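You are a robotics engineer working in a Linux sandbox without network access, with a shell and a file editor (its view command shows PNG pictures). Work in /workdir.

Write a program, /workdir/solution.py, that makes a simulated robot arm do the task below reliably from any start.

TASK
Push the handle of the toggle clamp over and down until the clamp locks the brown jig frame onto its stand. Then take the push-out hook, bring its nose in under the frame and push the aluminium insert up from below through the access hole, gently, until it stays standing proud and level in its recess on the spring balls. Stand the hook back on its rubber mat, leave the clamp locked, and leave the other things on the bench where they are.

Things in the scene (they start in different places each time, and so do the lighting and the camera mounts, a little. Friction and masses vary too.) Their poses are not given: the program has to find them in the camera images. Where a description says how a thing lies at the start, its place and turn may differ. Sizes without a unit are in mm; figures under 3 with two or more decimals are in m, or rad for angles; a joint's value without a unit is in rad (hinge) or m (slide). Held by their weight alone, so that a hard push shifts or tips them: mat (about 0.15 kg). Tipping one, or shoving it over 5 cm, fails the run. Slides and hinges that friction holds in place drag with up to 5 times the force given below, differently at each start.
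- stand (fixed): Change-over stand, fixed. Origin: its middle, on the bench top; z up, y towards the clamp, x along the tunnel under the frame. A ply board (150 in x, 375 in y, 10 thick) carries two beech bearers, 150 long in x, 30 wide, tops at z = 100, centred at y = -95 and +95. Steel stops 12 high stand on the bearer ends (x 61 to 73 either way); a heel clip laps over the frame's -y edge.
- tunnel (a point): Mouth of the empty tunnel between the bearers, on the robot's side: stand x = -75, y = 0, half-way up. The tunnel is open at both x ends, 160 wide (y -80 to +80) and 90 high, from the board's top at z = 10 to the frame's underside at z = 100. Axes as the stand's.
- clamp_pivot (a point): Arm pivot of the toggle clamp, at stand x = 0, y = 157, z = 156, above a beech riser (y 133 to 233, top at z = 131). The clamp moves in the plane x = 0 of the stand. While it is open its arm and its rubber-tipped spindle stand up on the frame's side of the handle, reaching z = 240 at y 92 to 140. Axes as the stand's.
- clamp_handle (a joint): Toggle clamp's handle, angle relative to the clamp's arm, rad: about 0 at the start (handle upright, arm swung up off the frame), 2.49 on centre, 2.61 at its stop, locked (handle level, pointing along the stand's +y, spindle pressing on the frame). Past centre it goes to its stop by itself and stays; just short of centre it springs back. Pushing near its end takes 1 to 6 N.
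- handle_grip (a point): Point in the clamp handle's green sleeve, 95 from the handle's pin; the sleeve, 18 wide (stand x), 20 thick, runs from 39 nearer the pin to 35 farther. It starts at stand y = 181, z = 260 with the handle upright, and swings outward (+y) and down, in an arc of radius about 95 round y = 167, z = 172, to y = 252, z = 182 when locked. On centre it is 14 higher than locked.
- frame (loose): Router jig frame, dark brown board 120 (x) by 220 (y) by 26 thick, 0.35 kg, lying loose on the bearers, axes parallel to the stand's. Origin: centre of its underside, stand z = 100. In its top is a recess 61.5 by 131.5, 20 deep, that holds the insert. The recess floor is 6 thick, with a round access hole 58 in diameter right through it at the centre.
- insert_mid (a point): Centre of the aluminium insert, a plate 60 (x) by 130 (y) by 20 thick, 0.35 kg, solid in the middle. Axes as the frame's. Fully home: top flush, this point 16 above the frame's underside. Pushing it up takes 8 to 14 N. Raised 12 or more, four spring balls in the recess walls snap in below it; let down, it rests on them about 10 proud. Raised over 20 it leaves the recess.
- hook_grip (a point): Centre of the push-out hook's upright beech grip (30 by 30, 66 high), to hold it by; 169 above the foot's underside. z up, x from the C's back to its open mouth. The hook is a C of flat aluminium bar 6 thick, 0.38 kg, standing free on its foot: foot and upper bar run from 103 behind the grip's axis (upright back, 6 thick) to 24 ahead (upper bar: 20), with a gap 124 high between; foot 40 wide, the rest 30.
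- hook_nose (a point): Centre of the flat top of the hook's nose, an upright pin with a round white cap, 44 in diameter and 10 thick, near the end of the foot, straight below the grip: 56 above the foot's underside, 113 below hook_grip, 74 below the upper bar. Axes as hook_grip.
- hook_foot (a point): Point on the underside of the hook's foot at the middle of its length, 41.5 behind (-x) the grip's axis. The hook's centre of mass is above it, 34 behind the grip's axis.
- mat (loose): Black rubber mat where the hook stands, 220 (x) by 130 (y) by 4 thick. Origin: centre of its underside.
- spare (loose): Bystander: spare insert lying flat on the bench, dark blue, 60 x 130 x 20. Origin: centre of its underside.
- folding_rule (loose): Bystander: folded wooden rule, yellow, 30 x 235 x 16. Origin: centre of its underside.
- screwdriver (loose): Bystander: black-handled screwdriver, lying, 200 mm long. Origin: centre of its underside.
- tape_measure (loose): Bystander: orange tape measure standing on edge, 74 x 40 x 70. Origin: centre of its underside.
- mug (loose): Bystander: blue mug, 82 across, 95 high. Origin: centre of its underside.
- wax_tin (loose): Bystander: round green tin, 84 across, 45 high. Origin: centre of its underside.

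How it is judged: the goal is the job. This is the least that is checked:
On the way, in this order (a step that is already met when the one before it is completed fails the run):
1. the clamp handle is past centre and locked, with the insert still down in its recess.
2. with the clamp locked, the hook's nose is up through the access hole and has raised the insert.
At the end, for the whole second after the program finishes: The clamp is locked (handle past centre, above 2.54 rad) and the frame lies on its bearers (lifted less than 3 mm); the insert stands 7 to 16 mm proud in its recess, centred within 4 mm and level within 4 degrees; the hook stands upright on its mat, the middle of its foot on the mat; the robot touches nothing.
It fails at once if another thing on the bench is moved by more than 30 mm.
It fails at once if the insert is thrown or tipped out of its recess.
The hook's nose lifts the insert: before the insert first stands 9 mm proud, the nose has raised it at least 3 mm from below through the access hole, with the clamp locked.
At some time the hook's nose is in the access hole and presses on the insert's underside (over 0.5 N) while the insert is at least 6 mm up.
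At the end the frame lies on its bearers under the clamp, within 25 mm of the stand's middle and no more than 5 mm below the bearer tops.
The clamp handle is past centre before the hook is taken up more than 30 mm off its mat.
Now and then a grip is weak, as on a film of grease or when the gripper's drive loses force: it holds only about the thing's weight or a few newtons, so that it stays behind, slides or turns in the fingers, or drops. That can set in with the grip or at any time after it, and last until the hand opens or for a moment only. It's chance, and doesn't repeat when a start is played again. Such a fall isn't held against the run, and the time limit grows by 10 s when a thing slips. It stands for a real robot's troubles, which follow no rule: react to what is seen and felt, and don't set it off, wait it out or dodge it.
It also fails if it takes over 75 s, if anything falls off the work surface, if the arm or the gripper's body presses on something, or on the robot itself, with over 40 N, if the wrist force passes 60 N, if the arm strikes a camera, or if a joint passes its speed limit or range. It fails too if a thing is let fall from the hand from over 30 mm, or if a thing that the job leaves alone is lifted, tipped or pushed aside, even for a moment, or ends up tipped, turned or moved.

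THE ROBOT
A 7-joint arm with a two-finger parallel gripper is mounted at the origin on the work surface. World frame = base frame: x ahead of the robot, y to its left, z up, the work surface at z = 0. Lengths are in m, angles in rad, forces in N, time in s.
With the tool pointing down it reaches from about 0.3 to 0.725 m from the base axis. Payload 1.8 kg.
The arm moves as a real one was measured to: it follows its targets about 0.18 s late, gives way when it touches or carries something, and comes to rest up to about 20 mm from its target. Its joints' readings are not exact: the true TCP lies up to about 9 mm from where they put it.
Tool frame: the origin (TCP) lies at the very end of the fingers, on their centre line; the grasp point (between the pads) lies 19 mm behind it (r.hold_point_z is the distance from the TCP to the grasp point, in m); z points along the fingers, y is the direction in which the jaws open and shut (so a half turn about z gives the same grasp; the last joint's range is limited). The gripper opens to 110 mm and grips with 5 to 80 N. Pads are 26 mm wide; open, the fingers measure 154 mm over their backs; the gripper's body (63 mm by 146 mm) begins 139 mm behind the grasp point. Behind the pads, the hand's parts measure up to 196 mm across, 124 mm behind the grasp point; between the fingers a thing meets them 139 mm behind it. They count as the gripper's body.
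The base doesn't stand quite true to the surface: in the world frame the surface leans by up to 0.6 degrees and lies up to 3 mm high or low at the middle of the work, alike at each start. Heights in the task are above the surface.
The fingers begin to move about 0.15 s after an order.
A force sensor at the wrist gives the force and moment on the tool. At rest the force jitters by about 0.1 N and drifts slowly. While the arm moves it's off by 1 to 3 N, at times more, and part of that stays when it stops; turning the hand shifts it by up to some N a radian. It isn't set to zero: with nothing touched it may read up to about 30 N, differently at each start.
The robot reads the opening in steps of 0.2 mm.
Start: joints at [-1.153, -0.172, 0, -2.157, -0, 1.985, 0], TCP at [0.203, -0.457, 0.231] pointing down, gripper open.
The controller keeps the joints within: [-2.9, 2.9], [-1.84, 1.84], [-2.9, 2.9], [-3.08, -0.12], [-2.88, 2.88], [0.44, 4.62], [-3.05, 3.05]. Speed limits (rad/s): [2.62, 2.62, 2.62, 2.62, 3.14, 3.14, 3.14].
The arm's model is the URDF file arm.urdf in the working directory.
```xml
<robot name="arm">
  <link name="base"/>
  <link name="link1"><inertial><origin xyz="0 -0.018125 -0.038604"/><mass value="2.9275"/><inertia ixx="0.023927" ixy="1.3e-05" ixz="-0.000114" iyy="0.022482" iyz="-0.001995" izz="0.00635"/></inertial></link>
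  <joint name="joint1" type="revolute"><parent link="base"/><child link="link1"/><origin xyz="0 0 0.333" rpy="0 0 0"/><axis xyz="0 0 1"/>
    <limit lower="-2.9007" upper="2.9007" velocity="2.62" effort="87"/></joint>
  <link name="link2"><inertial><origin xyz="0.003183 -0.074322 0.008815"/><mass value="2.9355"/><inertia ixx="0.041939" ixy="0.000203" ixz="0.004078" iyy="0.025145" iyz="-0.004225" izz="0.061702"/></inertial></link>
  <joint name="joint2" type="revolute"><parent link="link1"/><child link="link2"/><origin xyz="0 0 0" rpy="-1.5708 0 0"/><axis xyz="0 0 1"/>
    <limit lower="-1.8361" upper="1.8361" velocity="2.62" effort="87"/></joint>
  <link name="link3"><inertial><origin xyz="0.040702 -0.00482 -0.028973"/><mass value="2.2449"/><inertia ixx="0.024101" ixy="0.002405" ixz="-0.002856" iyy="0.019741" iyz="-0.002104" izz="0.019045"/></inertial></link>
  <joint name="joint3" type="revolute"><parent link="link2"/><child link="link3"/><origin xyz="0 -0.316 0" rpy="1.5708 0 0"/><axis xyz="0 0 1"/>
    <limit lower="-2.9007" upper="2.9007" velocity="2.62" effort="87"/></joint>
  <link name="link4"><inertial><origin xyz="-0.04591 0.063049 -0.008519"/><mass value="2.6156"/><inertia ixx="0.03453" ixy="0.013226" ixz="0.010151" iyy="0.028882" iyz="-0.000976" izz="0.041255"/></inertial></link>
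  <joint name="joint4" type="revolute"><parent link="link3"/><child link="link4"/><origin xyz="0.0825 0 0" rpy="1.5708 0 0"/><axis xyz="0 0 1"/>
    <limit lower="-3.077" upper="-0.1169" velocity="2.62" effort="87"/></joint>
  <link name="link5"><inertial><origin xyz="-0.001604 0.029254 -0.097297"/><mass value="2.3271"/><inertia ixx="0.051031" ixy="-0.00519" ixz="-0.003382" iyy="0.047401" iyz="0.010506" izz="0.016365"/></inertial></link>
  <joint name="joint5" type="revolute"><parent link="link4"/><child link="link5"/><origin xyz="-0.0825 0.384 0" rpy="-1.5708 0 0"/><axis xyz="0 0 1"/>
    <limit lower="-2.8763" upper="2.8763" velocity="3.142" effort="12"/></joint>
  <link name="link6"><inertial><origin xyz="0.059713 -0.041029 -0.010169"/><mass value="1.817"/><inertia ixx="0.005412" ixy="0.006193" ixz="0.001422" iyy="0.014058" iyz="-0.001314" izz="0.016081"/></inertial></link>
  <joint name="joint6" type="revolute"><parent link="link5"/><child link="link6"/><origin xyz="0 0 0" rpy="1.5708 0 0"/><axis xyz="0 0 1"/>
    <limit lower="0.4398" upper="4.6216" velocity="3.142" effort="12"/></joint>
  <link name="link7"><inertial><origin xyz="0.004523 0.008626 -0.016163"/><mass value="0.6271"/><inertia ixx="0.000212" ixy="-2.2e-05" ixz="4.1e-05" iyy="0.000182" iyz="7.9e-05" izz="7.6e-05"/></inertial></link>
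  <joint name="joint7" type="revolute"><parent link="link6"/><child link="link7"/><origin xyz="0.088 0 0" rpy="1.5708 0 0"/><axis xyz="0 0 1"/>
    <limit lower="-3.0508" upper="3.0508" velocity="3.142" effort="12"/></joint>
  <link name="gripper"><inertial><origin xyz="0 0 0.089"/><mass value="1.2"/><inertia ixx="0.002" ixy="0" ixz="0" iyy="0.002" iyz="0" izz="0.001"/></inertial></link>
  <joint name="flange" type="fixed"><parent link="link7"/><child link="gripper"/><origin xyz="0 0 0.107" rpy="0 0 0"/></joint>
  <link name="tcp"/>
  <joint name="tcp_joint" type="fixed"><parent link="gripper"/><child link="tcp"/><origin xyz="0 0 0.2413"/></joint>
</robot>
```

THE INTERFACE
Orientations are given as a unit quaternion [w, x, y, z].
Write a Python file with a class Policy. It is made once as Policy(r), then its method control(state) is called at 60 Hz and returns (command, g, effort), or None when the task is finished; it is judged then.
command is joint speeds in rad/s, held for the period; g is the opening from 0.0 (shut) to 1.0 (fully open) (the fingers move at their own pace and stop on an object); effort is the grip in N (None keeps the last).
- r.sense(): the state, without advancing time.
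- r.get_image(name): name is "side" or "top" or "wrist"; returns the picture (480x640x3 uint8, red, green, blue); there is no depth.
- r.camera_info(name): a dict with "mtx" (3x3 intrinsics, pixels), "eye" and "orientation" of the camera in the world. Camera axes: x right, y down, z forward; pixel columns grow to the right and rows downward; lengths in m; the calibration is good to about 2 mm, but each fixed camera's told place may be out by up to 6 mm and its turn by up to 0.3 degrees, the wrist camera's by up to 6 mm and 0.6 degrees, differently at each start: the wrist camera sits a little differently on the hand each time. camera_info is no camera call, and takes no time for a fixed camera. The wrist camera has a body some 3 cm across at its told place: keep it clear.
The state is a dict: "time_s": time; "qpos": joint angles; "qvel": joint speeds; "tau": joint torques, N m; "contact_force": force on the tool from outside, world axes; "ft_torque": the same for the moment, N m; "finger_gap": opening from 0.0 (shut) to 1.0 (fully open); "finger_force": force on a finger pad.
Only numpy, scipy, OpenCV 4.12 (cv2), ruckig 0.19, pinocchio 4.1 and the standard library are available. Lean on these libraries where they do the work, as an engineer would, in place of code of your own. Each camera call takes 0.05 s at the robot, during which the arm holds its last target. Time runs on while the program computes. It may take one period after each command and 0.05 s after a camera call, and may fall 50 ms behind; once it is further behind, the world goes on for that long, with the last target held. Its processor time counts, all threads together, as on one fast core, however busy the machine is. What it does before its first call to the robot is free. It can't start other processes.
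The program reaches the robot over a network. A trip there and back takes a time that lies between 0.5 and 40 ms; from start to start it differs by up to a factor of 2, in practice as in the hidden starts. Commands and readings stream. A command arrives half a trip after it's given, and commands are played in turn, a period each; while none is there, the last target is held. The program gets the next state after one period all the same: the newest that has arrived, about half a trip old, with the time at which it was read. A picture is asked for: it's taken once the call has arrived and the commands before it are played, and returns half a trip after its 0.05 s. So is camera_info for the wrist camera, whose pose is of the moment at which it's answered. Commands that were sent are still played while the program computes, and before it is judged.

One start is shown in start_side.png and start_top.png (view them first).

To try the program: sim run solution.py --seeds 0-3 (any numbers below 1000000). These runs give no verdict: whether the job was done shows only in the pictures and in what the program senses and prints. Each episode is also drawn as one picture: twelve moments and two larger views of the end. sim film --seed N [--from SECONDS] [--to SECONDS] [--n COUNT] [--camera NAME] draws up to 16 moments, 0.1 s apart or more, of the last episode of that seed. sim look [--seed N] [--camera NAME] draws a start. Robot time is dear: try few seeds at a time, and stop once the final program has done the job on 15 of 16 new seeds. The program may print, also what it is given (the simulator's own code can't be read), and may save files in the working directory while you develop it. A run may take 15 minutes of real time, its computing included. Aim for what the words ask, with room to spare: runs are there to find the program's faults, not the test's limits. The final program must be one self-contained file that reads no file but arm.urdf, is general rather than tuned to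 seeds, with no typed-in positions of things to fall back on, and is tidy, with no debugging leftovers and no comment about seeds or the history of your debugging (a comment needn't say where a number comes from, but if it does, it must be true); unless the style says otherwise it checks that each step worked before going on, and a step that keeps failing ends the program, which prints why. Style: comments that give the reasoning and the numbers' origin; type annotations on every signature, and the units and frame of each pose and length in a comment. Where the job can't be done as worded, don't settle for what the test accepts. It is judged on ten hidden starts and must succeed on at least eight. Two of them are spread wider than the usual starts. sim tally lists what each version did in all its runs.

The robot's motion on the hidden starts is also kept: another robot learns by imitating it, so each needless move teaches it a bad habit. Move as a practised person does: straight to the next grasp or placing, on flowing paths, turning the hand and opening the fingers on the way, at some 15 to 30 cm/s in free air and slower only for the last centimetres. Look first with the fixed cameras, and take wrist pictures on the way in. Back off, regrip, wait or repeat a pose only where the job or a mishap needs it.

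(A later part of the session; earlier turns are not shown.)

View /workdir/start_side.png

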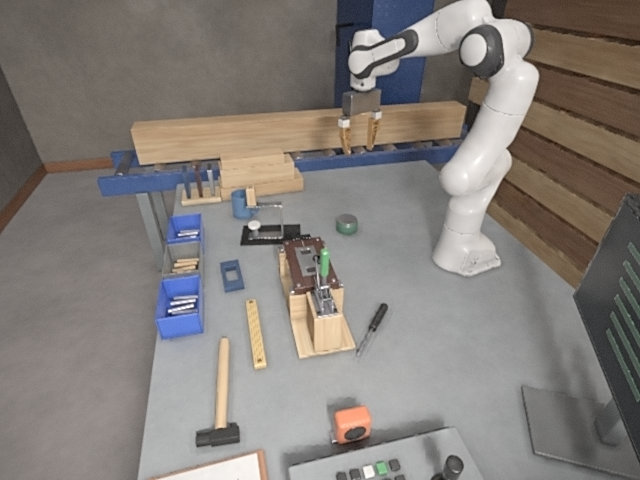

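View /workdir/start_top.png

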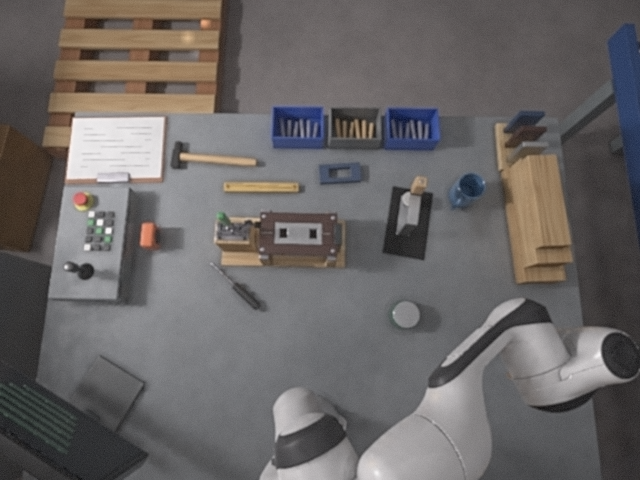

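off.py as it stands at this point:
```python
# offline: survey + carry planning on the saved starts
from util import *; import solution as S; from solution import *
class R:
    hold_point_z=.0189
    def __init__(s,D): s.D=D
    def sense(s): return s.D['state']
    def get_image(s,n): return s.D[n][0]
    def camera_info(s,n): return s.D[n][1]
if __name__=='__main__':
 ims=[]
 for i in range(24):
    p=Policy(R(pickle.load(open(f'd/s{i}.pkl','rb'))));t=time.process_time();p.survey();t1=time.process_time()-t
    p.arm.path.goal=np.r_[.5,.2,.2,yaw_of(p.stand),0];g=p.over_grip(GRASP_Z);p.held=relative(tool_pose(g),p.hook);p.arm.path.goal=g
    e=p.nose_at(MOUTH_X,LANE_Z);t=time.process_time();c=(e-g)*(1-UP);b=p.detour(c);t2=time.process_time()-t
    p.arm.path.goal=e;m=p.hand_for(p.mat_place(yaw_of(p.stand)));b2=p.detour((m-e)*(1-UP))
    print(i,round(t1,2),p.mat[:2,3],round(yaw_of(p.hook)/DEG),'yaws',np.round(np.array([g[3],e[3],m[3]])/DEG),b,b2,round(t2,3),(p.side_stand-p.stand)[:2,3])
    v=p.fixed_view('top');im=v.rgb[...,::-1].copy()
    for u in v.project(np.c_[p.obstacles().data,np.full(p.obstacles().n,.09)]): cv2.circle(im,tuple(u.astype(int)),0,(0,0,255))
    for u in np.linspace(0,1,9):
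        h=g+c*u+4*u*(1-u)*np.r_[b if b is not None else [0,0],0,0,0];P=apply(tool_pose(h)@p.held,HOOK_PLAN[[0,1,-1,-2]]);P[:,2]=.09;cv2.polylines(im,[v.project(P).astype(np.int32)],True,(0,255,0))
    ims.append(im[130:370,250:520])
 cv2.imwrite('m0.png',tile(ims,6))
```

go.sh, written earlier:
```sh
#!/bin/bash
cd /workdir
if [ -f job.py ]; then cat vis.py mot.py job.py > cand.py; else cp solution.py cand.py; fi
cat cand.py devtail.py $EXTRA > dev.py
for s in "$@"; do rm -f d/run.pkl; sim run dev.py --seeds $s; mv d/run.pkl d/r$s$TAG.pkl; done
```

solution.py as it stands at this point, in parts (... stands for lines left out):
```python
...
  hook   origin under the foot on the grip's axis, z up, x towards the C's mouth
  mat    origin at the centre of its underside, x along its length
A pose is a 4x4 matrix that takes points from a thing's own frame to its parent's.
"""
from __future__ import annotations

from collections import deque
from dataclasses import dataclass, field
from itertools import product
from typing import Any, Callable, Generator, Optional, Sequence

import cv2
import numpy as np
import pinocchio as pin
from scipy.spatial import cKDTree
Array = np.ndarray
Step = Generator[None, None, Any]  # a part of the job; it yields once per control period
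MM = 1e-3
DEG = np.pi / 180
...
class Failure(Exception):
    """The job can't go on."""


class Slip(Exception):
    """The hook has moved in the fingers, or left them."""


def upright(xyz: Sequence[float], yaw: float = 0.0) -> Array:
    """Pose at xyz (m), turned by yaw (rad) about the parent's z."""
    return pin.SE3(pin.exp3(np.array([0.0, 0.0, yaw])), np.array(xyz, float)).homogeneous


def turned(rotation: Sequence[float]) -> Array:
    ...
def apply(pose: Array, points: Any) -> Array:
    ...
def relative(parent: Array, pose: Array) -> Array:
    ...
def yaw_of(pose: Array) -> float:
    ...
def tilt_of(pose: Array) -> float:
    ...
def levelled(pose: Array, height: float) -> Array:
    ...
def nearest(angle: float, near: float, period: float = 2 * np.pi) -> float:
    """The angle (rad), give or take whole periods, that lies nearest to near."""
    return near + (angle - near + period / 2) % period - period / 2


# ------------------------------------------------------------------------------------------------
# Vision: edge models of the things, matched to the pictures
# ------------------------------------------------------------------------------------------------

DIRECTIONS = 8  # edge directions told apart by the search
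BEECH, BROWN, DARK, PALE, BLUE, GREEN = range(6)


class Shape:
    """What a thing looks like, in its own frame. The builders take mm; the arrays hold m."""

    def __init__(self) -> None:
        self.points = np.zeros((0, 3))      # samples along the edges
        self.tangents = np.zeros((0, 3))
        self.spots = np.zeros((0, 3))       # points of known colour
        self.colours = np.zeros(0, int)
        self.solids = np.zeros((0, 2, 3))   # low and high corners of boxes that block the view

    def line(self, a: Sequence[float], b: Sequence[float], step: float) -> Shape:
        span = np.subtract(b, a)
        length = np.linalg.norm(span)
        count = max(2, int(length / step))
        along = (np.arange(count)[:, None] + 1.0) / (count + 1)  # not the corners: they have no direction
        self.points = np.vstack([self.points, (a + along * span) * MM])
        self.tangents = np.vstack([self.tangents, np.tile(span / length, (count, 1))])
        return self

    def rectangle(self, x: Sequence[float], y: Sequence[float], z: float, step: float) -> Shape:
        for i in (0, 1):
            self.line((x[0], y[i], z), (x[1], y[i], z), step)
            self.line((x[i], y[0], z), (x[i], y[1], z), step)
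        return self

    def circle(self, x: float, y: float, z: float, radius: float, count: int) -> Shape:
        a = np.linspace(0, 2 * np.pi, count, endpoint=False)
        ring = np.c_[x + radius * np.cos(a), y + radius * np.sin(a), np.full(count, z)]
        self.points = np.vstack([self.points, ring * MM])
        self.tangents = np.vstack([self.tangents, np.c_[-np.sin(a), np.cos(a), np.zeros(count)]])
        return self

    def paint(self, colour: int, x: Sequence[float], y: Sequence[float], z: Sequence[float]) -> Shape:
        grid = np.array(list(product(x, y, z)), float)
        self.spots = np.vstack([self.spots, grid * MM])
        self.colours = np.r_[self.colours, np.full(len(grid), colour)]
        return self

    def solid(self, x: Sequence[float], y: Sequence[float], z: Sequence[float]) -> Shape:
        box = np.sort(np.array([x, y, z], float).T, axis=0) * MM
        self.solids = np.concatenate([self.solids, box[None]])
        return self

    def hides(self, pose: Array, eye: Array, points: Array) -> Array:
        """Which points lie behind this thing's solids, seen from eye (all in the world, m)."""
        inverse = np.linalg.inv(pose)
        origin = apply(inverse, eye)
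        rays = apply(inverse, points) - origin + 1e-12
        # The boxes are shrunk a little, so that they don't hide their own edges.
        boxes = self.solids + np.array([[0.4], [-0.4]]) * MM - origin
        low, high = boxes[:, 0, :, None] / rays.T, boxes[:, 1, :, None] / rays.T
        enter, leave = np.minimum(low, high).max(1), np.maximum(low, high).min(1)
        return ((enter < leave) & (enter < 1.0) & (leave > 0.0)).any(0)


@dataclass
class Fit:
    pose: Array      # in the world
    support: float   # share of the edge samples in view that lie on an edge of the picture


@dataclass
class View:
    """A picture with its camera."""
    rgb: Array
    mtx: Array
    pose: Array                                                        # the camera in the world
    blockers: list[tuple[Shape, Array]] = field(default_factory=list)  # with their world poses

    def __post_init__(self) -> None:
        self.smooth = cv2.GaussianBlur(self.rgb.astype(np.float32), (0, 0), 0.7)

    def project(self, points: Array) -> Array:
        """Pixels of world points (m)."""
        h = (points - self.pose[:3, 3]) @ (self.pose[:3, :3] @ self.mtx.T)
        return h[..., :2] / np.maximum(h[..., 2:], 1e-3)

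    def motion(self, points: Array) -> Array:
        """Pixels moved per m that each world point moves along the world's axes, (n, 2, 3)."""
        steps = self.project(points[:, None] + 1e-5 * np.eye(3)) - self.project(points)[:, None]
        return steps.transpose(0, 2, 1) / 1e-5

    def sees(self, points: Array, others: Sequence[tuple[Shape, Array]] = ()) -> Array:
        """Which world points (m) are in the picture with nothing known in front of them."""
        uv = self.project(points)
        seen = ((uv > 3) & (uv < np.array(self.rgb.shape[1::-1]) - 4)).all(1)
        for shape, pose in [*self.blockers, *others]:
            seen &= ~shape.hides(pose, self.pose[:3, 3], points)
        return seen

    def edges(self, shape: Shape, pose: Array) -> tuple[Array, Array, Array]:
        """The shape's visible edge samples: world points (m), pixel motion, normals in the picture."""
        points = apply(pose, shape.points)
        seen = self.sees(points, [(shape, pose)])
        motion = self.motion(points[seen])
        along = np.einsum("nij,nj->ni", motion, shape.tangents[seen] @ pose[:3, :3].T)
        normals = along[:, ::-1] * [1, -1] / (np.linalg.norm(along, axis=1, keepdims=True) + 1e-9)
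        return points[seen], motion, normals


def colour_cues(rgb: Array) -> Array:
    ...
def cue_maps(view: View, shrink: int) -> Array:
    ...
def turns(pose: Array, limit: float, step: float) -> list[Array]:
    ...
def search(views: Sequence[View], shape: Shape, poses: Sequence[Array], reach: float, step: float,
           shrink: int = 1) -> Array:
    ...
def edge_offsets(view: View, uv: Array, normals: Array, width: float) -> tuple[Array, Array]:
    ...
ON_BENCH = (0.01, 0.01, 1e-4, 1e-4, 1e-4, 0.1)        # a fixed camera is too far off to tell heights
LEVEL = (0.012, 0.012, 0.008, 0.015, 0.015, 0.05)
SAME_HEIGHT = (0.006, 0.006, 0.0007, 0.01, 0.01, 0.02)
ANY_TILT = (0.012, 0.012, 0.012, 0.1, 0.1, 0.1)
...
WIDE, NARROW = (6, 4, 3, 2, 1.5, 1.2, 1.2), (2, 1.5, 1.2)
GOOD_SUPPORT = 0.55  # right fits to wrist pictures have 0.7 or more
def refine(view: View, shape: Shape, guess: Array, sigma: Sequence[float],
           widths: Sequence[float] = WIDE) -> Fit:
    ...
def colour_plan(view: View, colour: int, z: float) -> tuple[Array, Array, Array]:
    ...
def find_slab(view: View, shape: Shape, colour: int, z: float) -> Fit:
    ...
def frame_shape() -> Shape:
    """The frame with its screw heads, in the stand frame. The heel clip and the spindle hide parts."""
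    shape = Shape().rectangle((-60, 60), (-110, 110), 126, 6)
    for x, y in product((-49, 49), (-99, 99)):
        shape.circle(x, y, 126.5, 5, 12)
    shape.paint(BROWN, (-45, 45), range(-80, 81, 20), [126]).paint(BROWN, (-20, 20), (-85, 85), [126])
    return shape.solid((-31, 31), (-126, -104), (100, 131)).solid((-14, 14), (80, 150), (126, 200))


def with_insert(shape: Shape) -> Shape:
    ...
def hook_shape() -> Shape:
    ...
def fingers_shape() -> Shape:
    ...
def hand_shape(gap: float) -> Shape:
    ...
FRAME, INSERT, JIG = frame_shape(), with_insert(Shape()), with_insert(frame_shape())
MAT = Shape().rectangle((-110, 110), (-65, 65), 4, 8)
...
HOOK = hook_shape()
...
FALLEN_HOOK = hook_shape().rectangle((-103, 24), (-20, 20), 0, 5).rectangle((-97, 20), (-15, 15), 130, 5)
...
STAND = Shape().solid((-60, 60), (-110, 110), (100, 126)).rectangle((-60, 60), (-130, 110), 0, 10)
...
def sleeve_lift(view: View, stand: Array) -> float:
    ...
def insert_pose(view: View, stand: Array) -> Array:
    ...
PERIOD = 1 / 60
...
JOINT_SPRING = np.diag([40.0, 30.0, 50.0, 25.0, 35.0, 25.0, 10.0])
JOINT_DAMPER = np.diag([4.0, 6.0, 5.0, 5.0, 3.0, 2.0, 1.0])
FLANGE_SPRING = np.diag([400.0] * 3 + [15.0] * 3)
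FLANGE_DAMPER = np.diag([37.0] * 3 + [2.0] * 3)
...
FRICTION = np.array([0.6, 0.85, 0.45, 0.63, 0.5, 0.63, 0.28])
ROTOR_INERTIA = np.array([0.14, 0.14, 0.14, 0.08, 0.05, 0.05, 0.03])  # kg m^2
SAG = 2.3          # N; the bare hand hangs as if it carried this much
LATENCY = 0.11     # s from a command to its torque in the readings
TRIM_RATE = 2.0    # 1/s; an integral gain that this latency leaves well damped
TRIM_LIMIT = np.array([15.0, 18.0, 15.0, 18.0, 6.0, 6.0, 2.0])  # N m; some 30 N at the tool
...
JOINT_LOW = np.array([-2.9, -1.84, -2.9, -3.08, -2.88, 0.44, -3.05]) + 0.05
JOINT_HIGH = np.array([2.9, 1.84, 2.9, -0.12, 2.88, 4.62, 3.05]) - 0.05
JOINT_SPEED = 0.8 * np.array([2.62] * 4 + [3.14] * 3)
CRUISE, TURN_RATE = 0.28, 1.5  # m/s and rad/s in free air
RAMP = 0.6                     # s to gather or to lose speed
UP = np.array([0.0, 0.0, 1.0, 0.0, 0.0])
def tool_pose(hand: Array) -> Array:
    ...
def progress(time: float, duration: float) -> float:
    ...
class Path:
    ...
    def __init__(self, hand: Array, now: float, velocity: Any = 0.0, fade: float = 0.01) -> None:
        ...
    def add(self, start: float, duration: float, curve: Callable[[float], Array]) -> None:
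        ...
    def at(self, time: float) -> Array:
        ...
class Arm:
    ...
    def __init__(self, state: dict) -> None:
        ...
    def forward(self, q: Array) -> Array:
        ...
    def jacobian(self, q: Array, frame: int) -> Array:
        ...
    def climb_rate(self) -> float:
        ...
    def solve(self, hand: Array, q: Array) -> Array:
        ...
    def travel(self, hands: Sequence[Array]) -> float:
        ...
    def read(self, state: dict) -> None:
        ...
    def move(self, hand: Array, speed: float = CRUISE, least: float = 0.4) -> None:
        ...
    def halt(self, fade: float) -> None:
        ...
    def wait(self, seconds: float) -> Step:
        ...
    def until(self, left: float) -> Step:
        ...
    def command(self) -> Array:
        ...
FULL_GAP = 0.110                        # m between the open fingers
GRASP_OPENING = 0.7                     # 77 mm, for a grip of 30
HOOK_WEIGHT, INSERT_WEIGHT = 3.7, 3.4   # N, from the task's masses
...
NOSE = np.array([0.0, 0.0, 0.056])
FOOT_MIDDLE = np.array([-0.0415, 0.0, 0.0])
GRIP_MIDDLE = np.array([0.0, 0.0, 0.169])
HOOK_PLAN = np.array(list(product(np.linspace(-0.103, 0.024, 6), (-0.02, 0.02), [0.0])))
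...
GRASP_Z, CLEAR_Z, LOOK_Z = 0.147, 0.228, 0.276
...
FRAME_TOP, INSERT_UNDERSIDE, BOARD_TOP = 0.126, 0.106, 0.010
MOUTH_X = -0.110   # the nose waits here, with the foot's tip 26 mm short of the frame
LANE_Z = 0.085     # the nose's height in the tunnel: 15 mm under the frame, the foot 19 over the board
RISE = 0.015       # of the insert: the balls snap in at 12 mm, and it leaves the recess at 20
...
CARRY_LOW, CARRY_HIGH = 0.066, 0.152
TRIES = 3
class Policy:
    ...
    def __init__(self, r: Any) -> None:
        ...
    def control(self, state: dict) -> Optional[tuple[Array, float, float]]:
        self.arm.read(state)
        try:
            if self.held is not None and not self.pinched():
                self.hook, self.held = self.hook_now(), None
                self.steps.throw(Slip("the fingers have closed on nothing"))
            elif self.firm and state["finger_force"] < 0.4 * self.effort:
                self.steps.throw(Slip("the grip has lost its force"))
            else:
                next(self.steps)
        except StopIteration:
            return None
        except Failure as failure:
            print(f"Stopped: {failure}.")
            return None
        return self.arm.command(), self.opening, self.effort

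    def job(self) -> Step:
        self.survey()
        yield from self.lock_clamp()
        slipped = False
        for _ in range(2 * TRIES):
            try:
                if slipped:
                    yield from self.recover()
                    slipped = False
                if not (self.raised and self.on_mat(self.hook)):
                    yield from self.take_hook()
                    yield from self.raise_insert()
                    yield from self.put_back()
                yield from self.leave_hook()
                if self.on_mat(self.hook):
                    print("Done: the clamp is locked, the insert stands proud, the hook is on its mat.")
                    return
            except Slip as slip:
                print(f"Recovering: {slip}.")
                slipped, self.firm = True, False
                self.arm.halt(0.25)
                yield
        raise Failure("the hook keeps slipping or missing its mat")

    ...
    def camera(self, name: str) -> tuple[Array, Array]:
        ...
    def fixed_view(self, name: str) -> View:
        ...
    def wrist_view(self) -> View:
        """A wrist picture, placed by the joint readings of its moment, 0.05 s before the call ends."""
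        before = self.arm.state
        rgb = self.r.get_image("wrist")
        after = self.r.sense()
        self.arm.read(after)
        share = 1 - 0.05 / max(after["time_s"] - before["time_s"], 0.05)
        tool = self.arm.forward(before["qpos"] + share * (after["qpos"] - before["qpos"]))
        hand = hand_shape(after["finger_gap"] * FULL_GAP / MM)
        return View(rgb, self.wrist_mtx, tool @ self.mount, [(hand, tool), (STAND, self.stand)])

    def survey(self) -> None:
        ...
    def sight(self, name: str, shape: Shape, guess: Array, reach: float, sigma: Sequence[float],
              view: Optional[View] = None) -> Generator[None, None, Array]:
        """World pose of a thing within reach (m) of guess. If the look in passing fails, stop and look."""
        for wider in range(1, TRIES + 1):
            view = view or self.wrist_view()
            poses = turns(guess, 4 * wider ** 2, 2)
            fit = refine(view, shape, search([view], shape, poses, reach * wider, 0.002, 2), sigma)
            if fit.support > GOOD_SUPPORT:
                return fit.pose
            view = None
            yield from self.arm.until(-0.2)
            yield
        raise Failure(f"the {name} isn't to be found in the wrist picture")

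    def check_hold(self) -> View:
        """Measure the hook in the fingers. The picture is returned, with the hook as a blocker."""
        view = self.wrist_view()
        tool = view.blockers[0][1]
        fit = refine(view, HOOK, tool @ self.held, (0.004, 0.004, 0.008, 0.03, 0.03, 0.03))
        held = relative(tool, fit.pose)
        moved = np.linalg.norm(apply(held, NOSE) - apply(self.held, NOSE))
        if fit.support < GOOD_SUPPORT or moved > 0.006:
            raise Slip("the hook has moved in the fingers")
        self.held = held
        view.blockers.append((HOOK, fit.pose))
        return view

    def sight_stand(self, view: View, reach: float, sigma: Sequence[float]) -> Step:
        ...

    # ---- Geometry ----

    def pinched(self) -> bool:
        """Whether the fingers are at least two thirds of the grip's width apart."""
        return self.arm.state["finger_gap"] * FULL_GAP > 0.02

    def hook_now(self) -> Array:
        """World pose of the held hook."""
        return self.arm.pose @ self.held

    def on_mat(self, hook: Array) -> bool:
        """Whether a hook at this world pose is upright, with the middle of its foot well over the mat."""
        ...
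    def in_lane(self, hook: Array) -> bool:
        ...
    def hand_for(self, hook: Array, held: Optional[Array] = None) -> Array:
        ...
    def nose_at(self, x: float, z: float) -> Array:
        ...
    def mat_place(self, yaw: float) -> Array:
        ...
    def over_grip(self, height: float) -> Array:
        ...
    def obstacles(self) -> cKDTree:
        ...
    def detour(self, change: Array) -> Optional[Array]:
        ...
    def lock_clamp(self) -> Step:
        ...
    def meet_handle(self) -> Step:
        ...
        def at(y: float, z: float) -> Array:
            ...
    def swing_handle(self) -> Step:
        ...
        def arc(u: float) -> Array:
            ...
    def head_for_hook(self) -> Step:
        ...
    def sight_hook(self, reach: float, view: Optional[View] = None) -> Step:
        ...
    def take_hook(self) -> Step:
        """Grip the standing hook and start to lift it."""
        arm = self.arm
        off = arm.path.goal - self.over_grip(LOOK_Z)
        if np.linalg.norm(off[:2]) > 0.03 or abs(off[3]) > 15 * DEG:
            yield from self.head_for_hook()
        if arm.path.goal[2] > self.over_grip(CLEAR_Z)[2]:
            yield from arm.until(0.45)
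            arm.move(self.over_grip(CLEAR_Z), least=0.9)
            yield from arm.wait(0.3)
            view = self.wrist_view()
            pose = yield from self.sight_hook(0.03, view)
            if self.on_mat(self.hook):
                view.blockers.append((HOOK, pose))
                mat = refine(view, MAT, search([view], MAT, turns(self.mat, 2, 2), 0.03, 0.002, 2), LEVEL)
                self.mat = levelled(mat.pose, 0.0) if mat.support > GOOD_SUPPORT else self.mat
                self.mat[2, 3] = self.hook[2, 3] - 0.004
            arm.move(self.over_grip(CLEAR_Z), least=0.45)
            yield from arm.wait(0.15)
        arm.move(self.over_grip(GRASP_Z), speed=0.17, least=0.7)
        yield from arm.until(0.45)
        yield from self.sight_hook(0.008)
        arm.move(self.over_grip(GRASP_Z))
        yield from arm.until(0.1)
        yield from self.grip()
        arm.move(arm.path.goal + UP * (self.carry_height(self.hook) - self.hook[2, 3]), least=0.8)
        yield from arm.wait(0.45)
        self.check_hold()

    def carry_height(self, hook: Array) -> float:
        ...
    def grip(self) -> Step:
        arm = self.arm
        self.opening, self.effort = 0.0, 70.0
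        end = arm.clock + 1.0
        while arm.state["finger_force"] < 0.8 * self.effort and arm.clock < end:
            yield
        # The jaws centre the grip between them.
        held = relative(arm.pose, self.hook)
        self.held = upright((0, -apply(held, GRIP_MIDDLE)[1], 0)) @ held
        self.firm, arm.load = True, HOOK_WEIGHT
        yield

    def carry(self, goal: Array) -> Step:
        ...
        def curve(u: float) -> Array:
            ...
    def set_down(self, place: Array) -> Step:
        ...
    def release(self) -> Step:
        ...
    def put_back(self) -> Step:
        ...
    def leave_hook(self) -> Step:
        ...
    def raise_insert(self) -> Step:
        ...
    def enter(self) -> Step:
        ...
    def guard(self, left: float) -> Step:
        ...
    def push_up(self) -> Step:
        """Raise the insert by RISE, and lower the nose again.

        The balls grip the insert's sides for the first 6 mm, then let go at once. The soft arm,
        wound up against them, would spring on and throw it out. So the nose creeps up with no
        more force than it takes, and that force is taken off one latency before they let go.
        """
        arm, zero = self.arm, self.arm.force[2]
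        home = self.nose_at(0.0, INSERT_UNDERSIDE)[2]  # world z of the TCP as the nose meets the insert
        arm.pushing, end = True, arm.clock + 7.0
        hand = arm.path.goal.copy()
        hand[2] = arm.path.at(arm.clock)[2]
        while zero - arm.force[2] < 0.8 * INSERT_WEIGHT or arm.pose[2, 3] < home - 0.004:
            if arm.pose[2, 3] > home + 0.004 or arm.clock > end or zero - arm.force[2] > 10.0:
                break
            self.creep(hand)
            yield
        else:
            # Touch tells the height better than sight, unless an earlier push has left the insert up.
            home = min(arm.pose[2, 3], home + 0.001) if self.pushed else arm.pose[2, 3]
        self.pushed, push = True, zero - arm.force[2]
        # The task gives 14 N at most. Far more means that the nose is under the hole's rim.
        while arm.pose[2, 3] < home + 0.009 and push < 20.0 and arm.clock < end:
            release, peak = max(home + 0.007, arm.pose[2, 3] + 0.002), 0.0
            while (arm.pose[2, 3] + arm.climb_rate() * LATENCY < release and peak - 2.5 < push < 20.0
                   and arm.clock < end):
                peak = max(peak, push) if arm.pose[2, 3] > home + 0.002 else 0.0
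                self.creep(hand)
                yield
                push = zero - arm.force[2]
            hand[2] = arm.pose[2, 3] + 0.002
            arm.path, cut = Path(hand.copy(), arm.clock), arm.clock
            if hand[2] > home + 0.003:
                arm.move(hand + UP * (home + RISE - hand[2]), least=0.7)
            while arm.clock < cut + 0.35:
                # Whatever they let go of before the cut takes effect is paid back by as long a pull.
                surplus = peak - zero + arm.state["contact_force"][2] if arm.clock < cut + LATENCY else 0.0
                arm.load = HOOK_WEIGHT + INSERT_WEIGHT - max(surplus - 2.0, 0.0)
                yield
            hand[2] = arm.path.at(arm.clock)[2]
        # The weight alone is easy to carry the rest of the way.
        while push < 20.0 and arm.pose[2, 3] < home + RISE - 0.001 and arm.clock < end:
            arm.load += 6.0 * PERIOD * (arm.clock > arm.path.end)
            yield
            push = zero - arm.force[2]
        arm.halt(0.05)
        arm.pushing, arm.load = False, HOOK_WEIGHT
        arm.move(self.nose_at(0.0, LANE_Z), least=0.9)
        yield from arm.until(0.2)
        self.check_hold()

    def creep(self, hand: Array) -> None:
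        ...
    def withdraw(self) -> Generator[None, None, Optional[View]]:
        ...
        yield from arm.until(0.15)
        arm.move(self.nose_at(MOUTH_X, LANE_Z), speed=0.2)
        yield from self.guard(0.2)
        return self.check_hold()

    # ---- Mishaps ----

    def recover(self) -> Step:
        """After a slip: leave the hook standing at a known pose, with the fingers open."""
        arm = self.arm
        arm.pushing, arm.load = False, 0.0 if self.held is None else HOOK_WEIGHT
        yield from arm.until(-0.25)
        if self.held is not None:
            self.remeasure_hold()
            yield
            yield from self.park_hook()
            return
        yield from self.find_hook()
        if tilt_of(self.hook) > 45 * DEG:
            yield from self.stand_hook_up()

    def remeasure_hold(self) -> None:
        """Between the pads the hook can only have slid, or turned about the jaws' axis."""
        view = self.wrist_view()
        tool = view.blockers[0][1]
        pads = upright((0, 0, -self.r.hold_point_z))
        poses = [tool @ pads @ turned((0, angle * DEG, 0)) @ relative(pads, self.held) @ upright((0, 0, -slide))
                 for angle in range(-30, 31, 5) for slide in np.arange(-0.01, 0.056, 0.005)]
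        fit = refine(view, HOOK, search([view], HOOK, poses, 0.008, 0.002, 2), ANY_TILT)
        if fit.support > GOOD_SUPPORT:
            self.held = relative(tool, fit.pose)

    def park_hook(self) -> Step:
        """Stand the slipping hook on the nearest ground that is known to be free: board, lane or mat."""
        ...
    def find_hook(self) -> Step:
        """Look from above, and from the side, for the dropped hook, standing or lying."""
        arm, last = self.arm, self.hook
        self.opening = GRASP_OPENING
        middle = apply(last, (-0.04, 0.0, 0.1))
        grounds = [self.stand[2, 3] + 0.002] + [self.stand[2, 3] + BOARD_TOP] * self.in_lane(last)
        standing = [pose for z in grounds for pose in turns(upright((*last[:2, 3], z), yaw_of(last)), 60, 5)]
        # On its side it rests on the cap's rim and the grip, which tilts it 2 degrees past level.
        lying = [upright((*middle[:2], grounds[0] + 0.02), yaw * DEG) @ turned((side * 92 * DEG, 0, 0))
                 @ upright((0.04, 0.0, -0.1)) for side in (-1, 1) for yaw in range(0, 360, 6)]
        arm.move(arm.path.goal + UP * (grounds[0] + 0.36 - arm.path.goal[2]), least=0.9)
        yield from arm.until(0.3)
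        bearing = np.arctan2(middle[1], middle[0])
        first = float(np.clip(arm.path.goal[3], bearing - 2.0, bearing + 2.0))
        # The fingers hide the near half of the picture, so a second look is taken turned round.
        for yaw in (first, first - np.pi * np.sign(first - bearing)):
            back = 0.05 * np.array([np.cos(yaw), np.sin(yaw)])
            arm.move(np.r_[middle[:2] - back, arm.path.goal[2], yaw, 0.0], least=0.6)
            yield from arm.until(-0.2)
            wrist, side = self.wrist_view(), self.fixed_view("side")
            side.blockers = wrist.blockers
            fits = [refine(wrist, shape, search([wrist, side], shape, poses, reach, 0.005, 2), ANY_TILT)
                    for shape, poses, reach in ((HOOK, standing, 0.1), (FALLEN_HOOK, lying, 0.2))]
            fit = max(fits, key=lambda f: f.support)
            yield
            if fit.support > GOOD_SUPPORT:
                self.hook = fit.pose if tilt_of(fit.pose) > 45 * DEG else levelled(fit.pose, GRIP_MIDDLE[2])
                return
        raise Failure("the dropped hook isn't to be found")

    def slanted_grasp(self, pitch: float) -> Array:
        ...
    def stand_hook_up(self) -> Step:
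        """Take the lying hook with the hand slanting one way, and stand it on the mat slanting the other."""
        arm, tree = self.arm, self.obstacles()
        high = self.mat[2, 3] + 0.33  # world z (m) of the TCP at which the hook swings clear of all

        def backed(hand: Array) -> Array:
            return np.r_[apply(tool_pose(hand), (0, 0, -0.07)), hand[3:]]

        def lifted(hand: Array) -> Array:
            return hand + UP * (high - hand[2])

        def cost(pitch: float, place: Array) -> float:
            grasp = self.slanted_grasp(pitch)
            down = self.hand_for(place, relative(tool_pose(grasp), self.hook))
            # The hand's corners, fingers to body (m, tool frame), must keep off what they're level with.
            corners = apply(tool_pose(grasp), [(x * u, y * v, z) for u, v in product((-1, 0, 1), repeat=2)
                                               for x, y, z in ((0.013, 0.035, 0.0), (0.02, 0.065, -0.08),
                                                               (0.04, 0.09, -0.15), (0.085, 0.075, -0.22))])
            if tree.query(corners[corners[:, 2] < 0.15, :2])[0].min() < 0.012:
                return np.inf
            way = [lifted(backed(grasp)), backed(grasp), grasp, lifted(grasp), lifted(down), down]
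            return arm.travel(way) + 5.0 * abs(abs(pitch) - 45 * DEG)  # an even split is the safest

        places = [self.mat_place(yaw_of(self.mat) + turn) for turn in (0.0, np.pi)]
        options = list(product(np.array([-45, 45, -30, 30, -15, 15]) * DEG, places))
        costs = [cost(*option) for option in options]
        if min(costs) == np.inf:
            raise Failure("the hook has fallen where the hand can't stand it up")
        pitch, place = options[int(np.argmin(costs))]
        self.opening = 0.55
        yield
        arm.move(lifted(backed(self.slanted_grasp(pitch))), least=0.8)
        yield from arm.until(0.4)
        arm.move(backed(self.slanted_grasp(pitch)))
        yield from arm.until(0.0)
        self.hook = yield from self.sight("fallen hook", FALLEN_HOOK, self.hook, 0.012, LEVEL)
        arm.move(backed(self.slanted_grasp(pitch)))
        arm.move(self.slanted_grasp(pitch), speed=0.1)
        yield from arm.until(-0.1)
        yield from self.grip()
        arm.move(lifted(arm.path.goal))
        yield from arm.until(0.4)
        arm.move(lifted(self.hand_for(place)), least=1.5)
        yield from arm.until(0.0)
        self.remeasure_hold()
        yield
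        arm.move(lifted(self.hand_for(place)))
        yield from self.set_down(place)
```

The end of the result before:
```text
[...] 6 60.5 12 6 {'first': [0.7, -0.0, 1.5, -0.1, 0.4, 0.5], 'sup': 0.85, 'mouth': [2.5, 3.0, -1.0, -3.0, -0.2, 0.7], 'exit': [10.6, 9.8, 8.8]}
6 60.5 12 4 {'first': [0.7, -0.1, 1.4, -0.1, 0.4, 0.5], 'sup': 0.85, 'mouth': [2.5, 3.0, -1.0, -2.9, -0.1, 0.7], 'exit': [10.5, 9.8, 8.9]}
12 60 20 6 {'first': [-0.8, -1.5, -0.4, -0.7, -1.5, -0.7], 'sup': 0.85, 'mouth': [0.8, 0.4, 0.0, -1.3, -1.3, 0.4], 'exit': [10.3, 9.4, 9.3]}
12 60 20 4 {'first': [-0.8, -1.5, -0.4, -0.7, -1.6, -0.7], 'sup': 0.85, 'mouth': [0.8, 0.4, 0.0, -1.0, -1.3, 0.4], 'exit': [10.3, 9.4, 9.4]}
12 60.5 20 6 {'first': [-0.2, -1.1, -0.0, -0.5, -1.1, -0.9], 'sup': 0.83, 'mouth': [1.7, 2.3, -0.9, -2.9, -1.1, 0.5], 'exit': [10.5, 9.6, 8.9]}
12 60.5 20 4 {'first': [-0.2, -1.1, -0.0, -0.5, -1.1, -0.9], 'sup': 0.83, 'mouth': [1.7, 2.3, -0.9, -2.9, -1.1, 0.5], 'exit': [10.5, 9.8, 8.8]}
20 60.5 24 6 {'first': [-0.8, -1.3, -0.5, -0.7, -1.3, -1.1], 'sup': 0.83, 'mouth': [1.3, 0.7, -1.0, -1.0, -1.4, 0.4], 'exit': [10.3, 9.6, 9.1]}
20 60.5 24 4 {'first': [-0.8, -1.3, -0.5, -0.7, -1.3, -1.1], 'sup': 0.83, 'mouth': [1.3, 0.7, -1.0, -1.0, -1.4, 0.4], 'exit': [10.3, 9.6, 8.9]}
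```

```bash
cd /workdir; cat > ed.py <<'E'
def edit(*pairs):
    s=open('/workdir/solution.py').read()
    for a,b in pairs:
        assert s.count(a)==1,(s.count(a),a);s=s.replace(a,b)
    open('/workdir/solution.py','w').write(s)
E
python3 - <<'E'
from ed import edit
edit(('''    shape = Shape().rectangle((-60, 60), (-110, 110), 126, 6)
''','''    # The outline is sampled thinly: the dark side faces next to it make it the least exact feature.
    shape = Shape().rectangle((-60, 60), (-110, 110), 126, 12)
'''),("126.5, 5, 12)","126.5, 5, 20)"),
('''    blockers: list[tuple[Shape, Array]] = field(default_factory=list)  # with their world poses
''','''    blockers: tuple[tuple[Shape, Array], ...] = ()  # things in the way, with their world poses
'''),('''    pose: Array                                                        # the camera in the world
''','''    pose: Array                                     # the camera in the world
'''),
("from dataclasses import dataclass, field","from copy import copy\nfrom dataclasses import dataclass"),
('''    def project(self''','''    def behind(self, shape: Shape, pose: Array) -> View:
        """The same view with one more thing in the way, at a world pose."""
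        view = copy(self)
        view.blockers += ((shape, pose),)
        return view

    def project(self'''),
('''    def sees(self, points: Array, others: Sequence[tuple[Shape, Array]] = ()) -> Array:''','''    def sees(self, points: Array) -> Array:'''),
("in [*self.blockers, *others]:","in self.blockers:"),
("self.sees(points, [(shape, pose)])","self.behind(shape, pose).sees(points)"),
("tool @ self.mount, [(hand, tool), (STAND, self.stand)])","tool @ self.mount).behind(hand, tool)"),
('''            view = view or self.wrist_view()
''','''            view = view or self.wrist_view()
            if shape in (HOOK, FALLEN_HOOK):
                view = view.behind(STAND, self.stand)
'''),
('''        tool = view.blockers[0][1]
        fit = refine(view, HOOK, tool @ self.held, (0.004, 0.004, 0.008, 0.03, 0.03, 0.03))
''','''        tool = view.pose @ np.linalg.inv(self.mount)
        sigma = (0.004, 0.004, 0.008, 0.03, 0.03, 0.03)
        fit = refine(view.behind(STAND, self.stand), HOOK, tool @ self.held, sigma)
'''),
('''        view.blockers.append((HOOK, fit.pose))
        return view
''','''        return view.behind(HOOK, fit.pose)
'''),
('''                view.blockers.append((HOOK, pose))
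''','''                view = view.behind(HOOK, pose)
'''),
('''        view = self.wrist_view()
        tool = view.blockers[0][1]
        pads''','''        view = self.wrist_view().behind(STAND, self.stand)
        tool = view.pose @ np.linalg.inv(self.mount)
        pads'''),
("wrist, side = self.wrist_view(), self","wrist, side = self.wrist_view().behind(STAND, self.stand), self"),
('''            home = min(arm.pose[2, 3], home + 0.001) if self.pushed else arm.pose[2, 3]
''','''            error = min(arm.pose[2, 3] - home, 0.001 if self.pushed else np.inf)
            home, self.stand = home + error, upright((0, 0, error)) @ self.stand
'''),
('''            elif self.firm and state["finger_force"] < 0.4 * self.effort:
                self.steps.throw(Slip("the grip has lost its force"))
''','''            elif self.firm and not self.squeezing():
                self.steps.throw(ForceLoss("the grip has lost its force"))
'''),
('''def upright(''','''class ForceLoss(Slip):
    """The fingers' force has dropped; unlike with grease, it can be felt when that is over."""


def upright('''),
('''        slipped = False
        for _ in range(2 * TRIES):
            try:
                if slipped:
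                    yield from self.recover()
                    slipped = False
                if not (self.raised and self.on_mat(self.hook)):
                    yield from self.take_hook()
''','''        mishap: Optional[Slip] = None
        for _ in range(2 * TRIES):
            try:
                if mishap:
                    yield from self.recover(mishap)
                    mishap = None
                if self.held is None and not (self.raised and self.on_mat(self.hook)):
                    yield from self.take_hook()
                if self.held is not None:
'''),
("slipped, self.firm = True, False","mishap, self.firm = slip, False"),
('''    def hook_now(''','''    def squeezing(self) -> bool:
        """Whether the fingers press with about the force asked for."""
        return self.arm.state["finger_force"] > 0.7 * self.effort

    def hook_now('''),
('''while arm.state["finger_force"] < 0.8 * self.effort and''','''while not self.squeezing() and'''),
('''    def recover(self) -> Step:
        """After a slip: leave the hook standing at a known pose, with the fingers open."""''','''    def recover(self, slip: Slip) -> Step:
        """Leave the hook standing at a known pose with the fingers open, unless the grip is sound again."""'''),
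('''            self.remeasure_hold()
            yield
            yield from self.park_hook()
''','''            seen = self.remeasure_hold()
            yield
            # Still upright, and with at least 40 mm of the grip between the pads, it can do the job.
            sound = np.linalg.inv(self.held)[2, 3] < GRASP_Z + 0.015 and tilt_of(self.hook_now()) < 4 * DEG
            self.firm = isinstance(slip, ForceLoss) and self.squeezing() and seen and sound
            if not self.firm:
                yield from self.park_hook()
'''),
('''    def remeasure_hold(self) -> None:
        """Between the pads the hook can only have slid, or turned about the jaws' axis."""''','''    def remeasure_hold(self) -> bool:
        """Find the hook in the fingers, where it can only have slid or turned about the jaws' axis."""'''),
('''            self.held = relative(tool, fit.pose)

''','''            self.held = relative(tool, fit.pose)
        return fit.support > GOOD_SUPPORT

'''),
)
E
python3 off.py | cut -c1-60 | head -24 | awk '{printf "%s | ", $0} END{print ""}'
cat > inj.py <<'E'

# development only: fake a weak grip by easing the fingers open
_Q=Policy
class Policy(_Q):
    t0=None;done=False
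    def control(s,st):
        h=s.held;st=dict(st)
        if s.t0 is None and h is not None:
            n=relative(s.stand,s.hook_now())[:3,3]
            if {'lift':True,'carry':n[1]>-.2,'back':s.raised and n[1]<-.12,'push':s.arm.pushing and n[2]>.045}[WHEN]: s.t0=st['time_s'];print('inject',s.t0)
        on=s.t0 is not None and not s.done
        if on and (st['time_s']>s.t0+LAST or s.opening>.3): s.done=True;on=False
        if on and GREASE: st['finger_force']=70.
        if on and s.held is not None and GREASE and not s.firm is None:
            z=relative(s.hook_true,s.arm.pose)[2,3] if hasattr(s,'hook_true') else 0
        o=_Q.control(s,st)
        if o is not None and on and s.opening<.3: o=(o[0],GAP/110,o[2])
        return o
E
echo "WHEN='lift';LAST=9;GREASE=True;GAP=30.5" > i1.py; EXTRA="inj.py i1.py" TAG=a ./go.sh 6
echo "WHEN='push';LAST=9;GREASE=True;GAP=30.2" > i1.py; EXTRA="inj.py i1.py" TAG=a ./go.sh 7
echo "WHEN='carry';LAST=.45;GREASE=False;GAP=32" > i1.py; EXTRA="inj.py i1.py" TAG=a ./go.sh 8
```

```text
0 0.59 [ 0.4996 -0.4516] -8 yaws [ -98. -104. -101.] [-0.075 | 1 0.56 [ 0.4091 -0.447 ] 159 yaws [-111.  103.   89.] [0. 0. | 2 0.51 [ 0.4486 -0.4816] 165 yaws [-105.   78.   95.] [-0.06 | 3 0.52 [ 0.4941 -0.3468] 27 yaws [-63. -88. -74.] [-0.045  0 | 4 0.52 [ 0.5361 -0.396 ] 180 yaws [-90.  78.  85.] [-0.09  0 | 5 0.52 [ 0.431  -0.2833] 4 yaws [-86. -96. -78.] [-0.045  0. | 6 0.62 [ 0.4888 -0.4734] -177 yaws [-87.  76. 103.] [-0.045  | 7 0.54 [ 0.4411 -0.4645] 171 yaws [-99.  82.  92.] [-0.015   | 8 0.54 [ 0.4646 -0.4884] 5 yaws [-85. -82. -93.] [-0.015  0. | 9 0.52 [ 0.5369 -0.4166] 22 yaws [-68. -82. -80.] [-0.06  -0 | 10 0.51 [ 0.5776 -0.2622] 14 yaws [ -76. -100.  -75.] [-0.12 | 11 0.52 [ 0.4644 -0.4929] 178 yaws [-92.  77. 100.] [-0.045  | 12 0.53 [ 0.4671 -0.3987] -173 yaws [-83.  81.  88.] [-0.06  | 13 0.55 [ 0.391  -0.3613] -9 yaws [-99. -97. -93.] [-0.045   | 14 0.53 [ 0.4305 -0.4615] -1 yaws [-91. -79. -89.] [0. 0.] [ | 15 0.54 [ 0.4697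 -0.2897] 5 yaws [ -85. -103.  -76.] [-0.06  | 16 0.55 [ 0.5103 -0.4055] -3 yaws [-93. -94. -73.] [-0.075   | 17 0.54 [ 0.4707 -0.3352] -164 yaws [-74.  86.  74.] [-0.03  | 18 0.53 [ 0.5854 -0.309 ] 158 yaws [-112.   78.   73.] [-0.1 | 19 0.53 [ 0.5029 -0.4419] -15 yaws [-105. -102.  -86.] [-0.0 | 20 0.55 [ 0.4515 -0.4445] -146 yaws [-56.  91. 101.] [-0.045 | 21 0.54 [ 0.5193 -0.3605] -166 yaws [-76.  78.  97.] [-0.045 | 22 0.6 [ 0.5793 -0.2789] 31 yaws [-59. -86. -80.] [-0.03  0. | 23 0.53 [ 0.4248 -0.4451] 168 yaws [-102.   79.   86.] [-0.0 | 
seed 6: ran (27.41 s, 0.87 s of it while the program computed)
  peaks (forces smoothed over 0.04 s; joint_speed as a share of its limit): {'wrist_N': 8.98, 'joint_speed': 0.48}
  printed:
    inject 10.2583
    Recovering: the hook has moved in the fingers.
    Done: the clamp is locked, the insert stands proud, the hook is on its mat.
    {'sleeve': -2.0, 'moved': 1.4, 'bow': [(-45.0, 15.0), (-60.0, 15.0)], 'push': ['t 17.2 touch 103.8 top 17.1 F 5.2 lat 3.4'], 'proud,tilt': [(10.5, 0.4)]} min sup (0.39, 'HOOK')
seed 6 drawn, picture: /workdir/pics/film_36_6.png
1 run
seed 7: ran (29.85 s, 0.82 s of it while the program computed)
  peaks (forces smoothed over 0.04 s; joint_speed as a share of its limit): {'wrist_N': 9.72, 'joint_speed': 0.38}
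  printed:
    inject 15.3833
    Recovering: the hook has moved in the fingers.
    Done: the clamp is locked, the insert stands proud, the hook is on its mat.
    {'sleeve': -0.9, 'moved': 1.7, 'bow': [(-15.0, 15.0), (-30.0, 0.0)], 'push': ['t 20.1 touch 106.7 top 13.5 F 6.5 lat 3.0'], 'proud,tilt': [(8.4, 0.3)]} min sup (0.41, 'HOOK')
seed 7 drawn, picture: /workdir/pics/film_37_7.png
1 run
seed 8: stopped at 14.23 s: the program stopped with an error, or used up its computing time (14.23 s, 0.67 s of it while the program computed)
  peaks (forces smoothed over 0.04 s; joint_speed as a share of its limit): {'wrist_N': 5.06, 'joint_speed': 0.39}
  printed:
    Traceback (most recent call last):
      File "/workdir/dev.py", line 1356, in control
        o=_Q.control(s,st)
      File "/workdir/dev.py", line 1333, in control
        _T[0]=st['time_s'];o=_P.control(s,st);a=s.arm
                             ~~~~~~~~~~^^^^^^
      File "/workdir/dev.py", line 658, in control
        next(self.steps)
        ~~~~^^^^^^^^^^^^
      File "/workdir/dev.py", line 673, in job
        yield from self.recover(mishap)
      File "/workdir/dev.py", line 1173, in recover
        yield from self.find_hook()
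      File "/workdir/dev.py", line 1216, in find_hook
        grounds = [self.stand[2, 3] + 0.002] + [self.stand[2, 3] + BOARD_TOP] * self.in_lane(last)
                                               ~~~~~~~~~~~~~~~~~~~~~~~~~~~~~~~^~~~~~~~~~~~~~~~~~~~
    TypeError: can't multiply sequence by non-int of type 'numpy.bool'
    inject 13.025
    Recovering: the grip has lost its force.
    Recovering: the fingers have closed on nothing.
    {'sleeve': -3.3, 'moved': 2.0, 'bow': [(-15.0, 0.0)]} min sup (0.34, 'HOOK')
seed 8 drawn, picture: /workdir/pics/film_38_8.png
1 run
```

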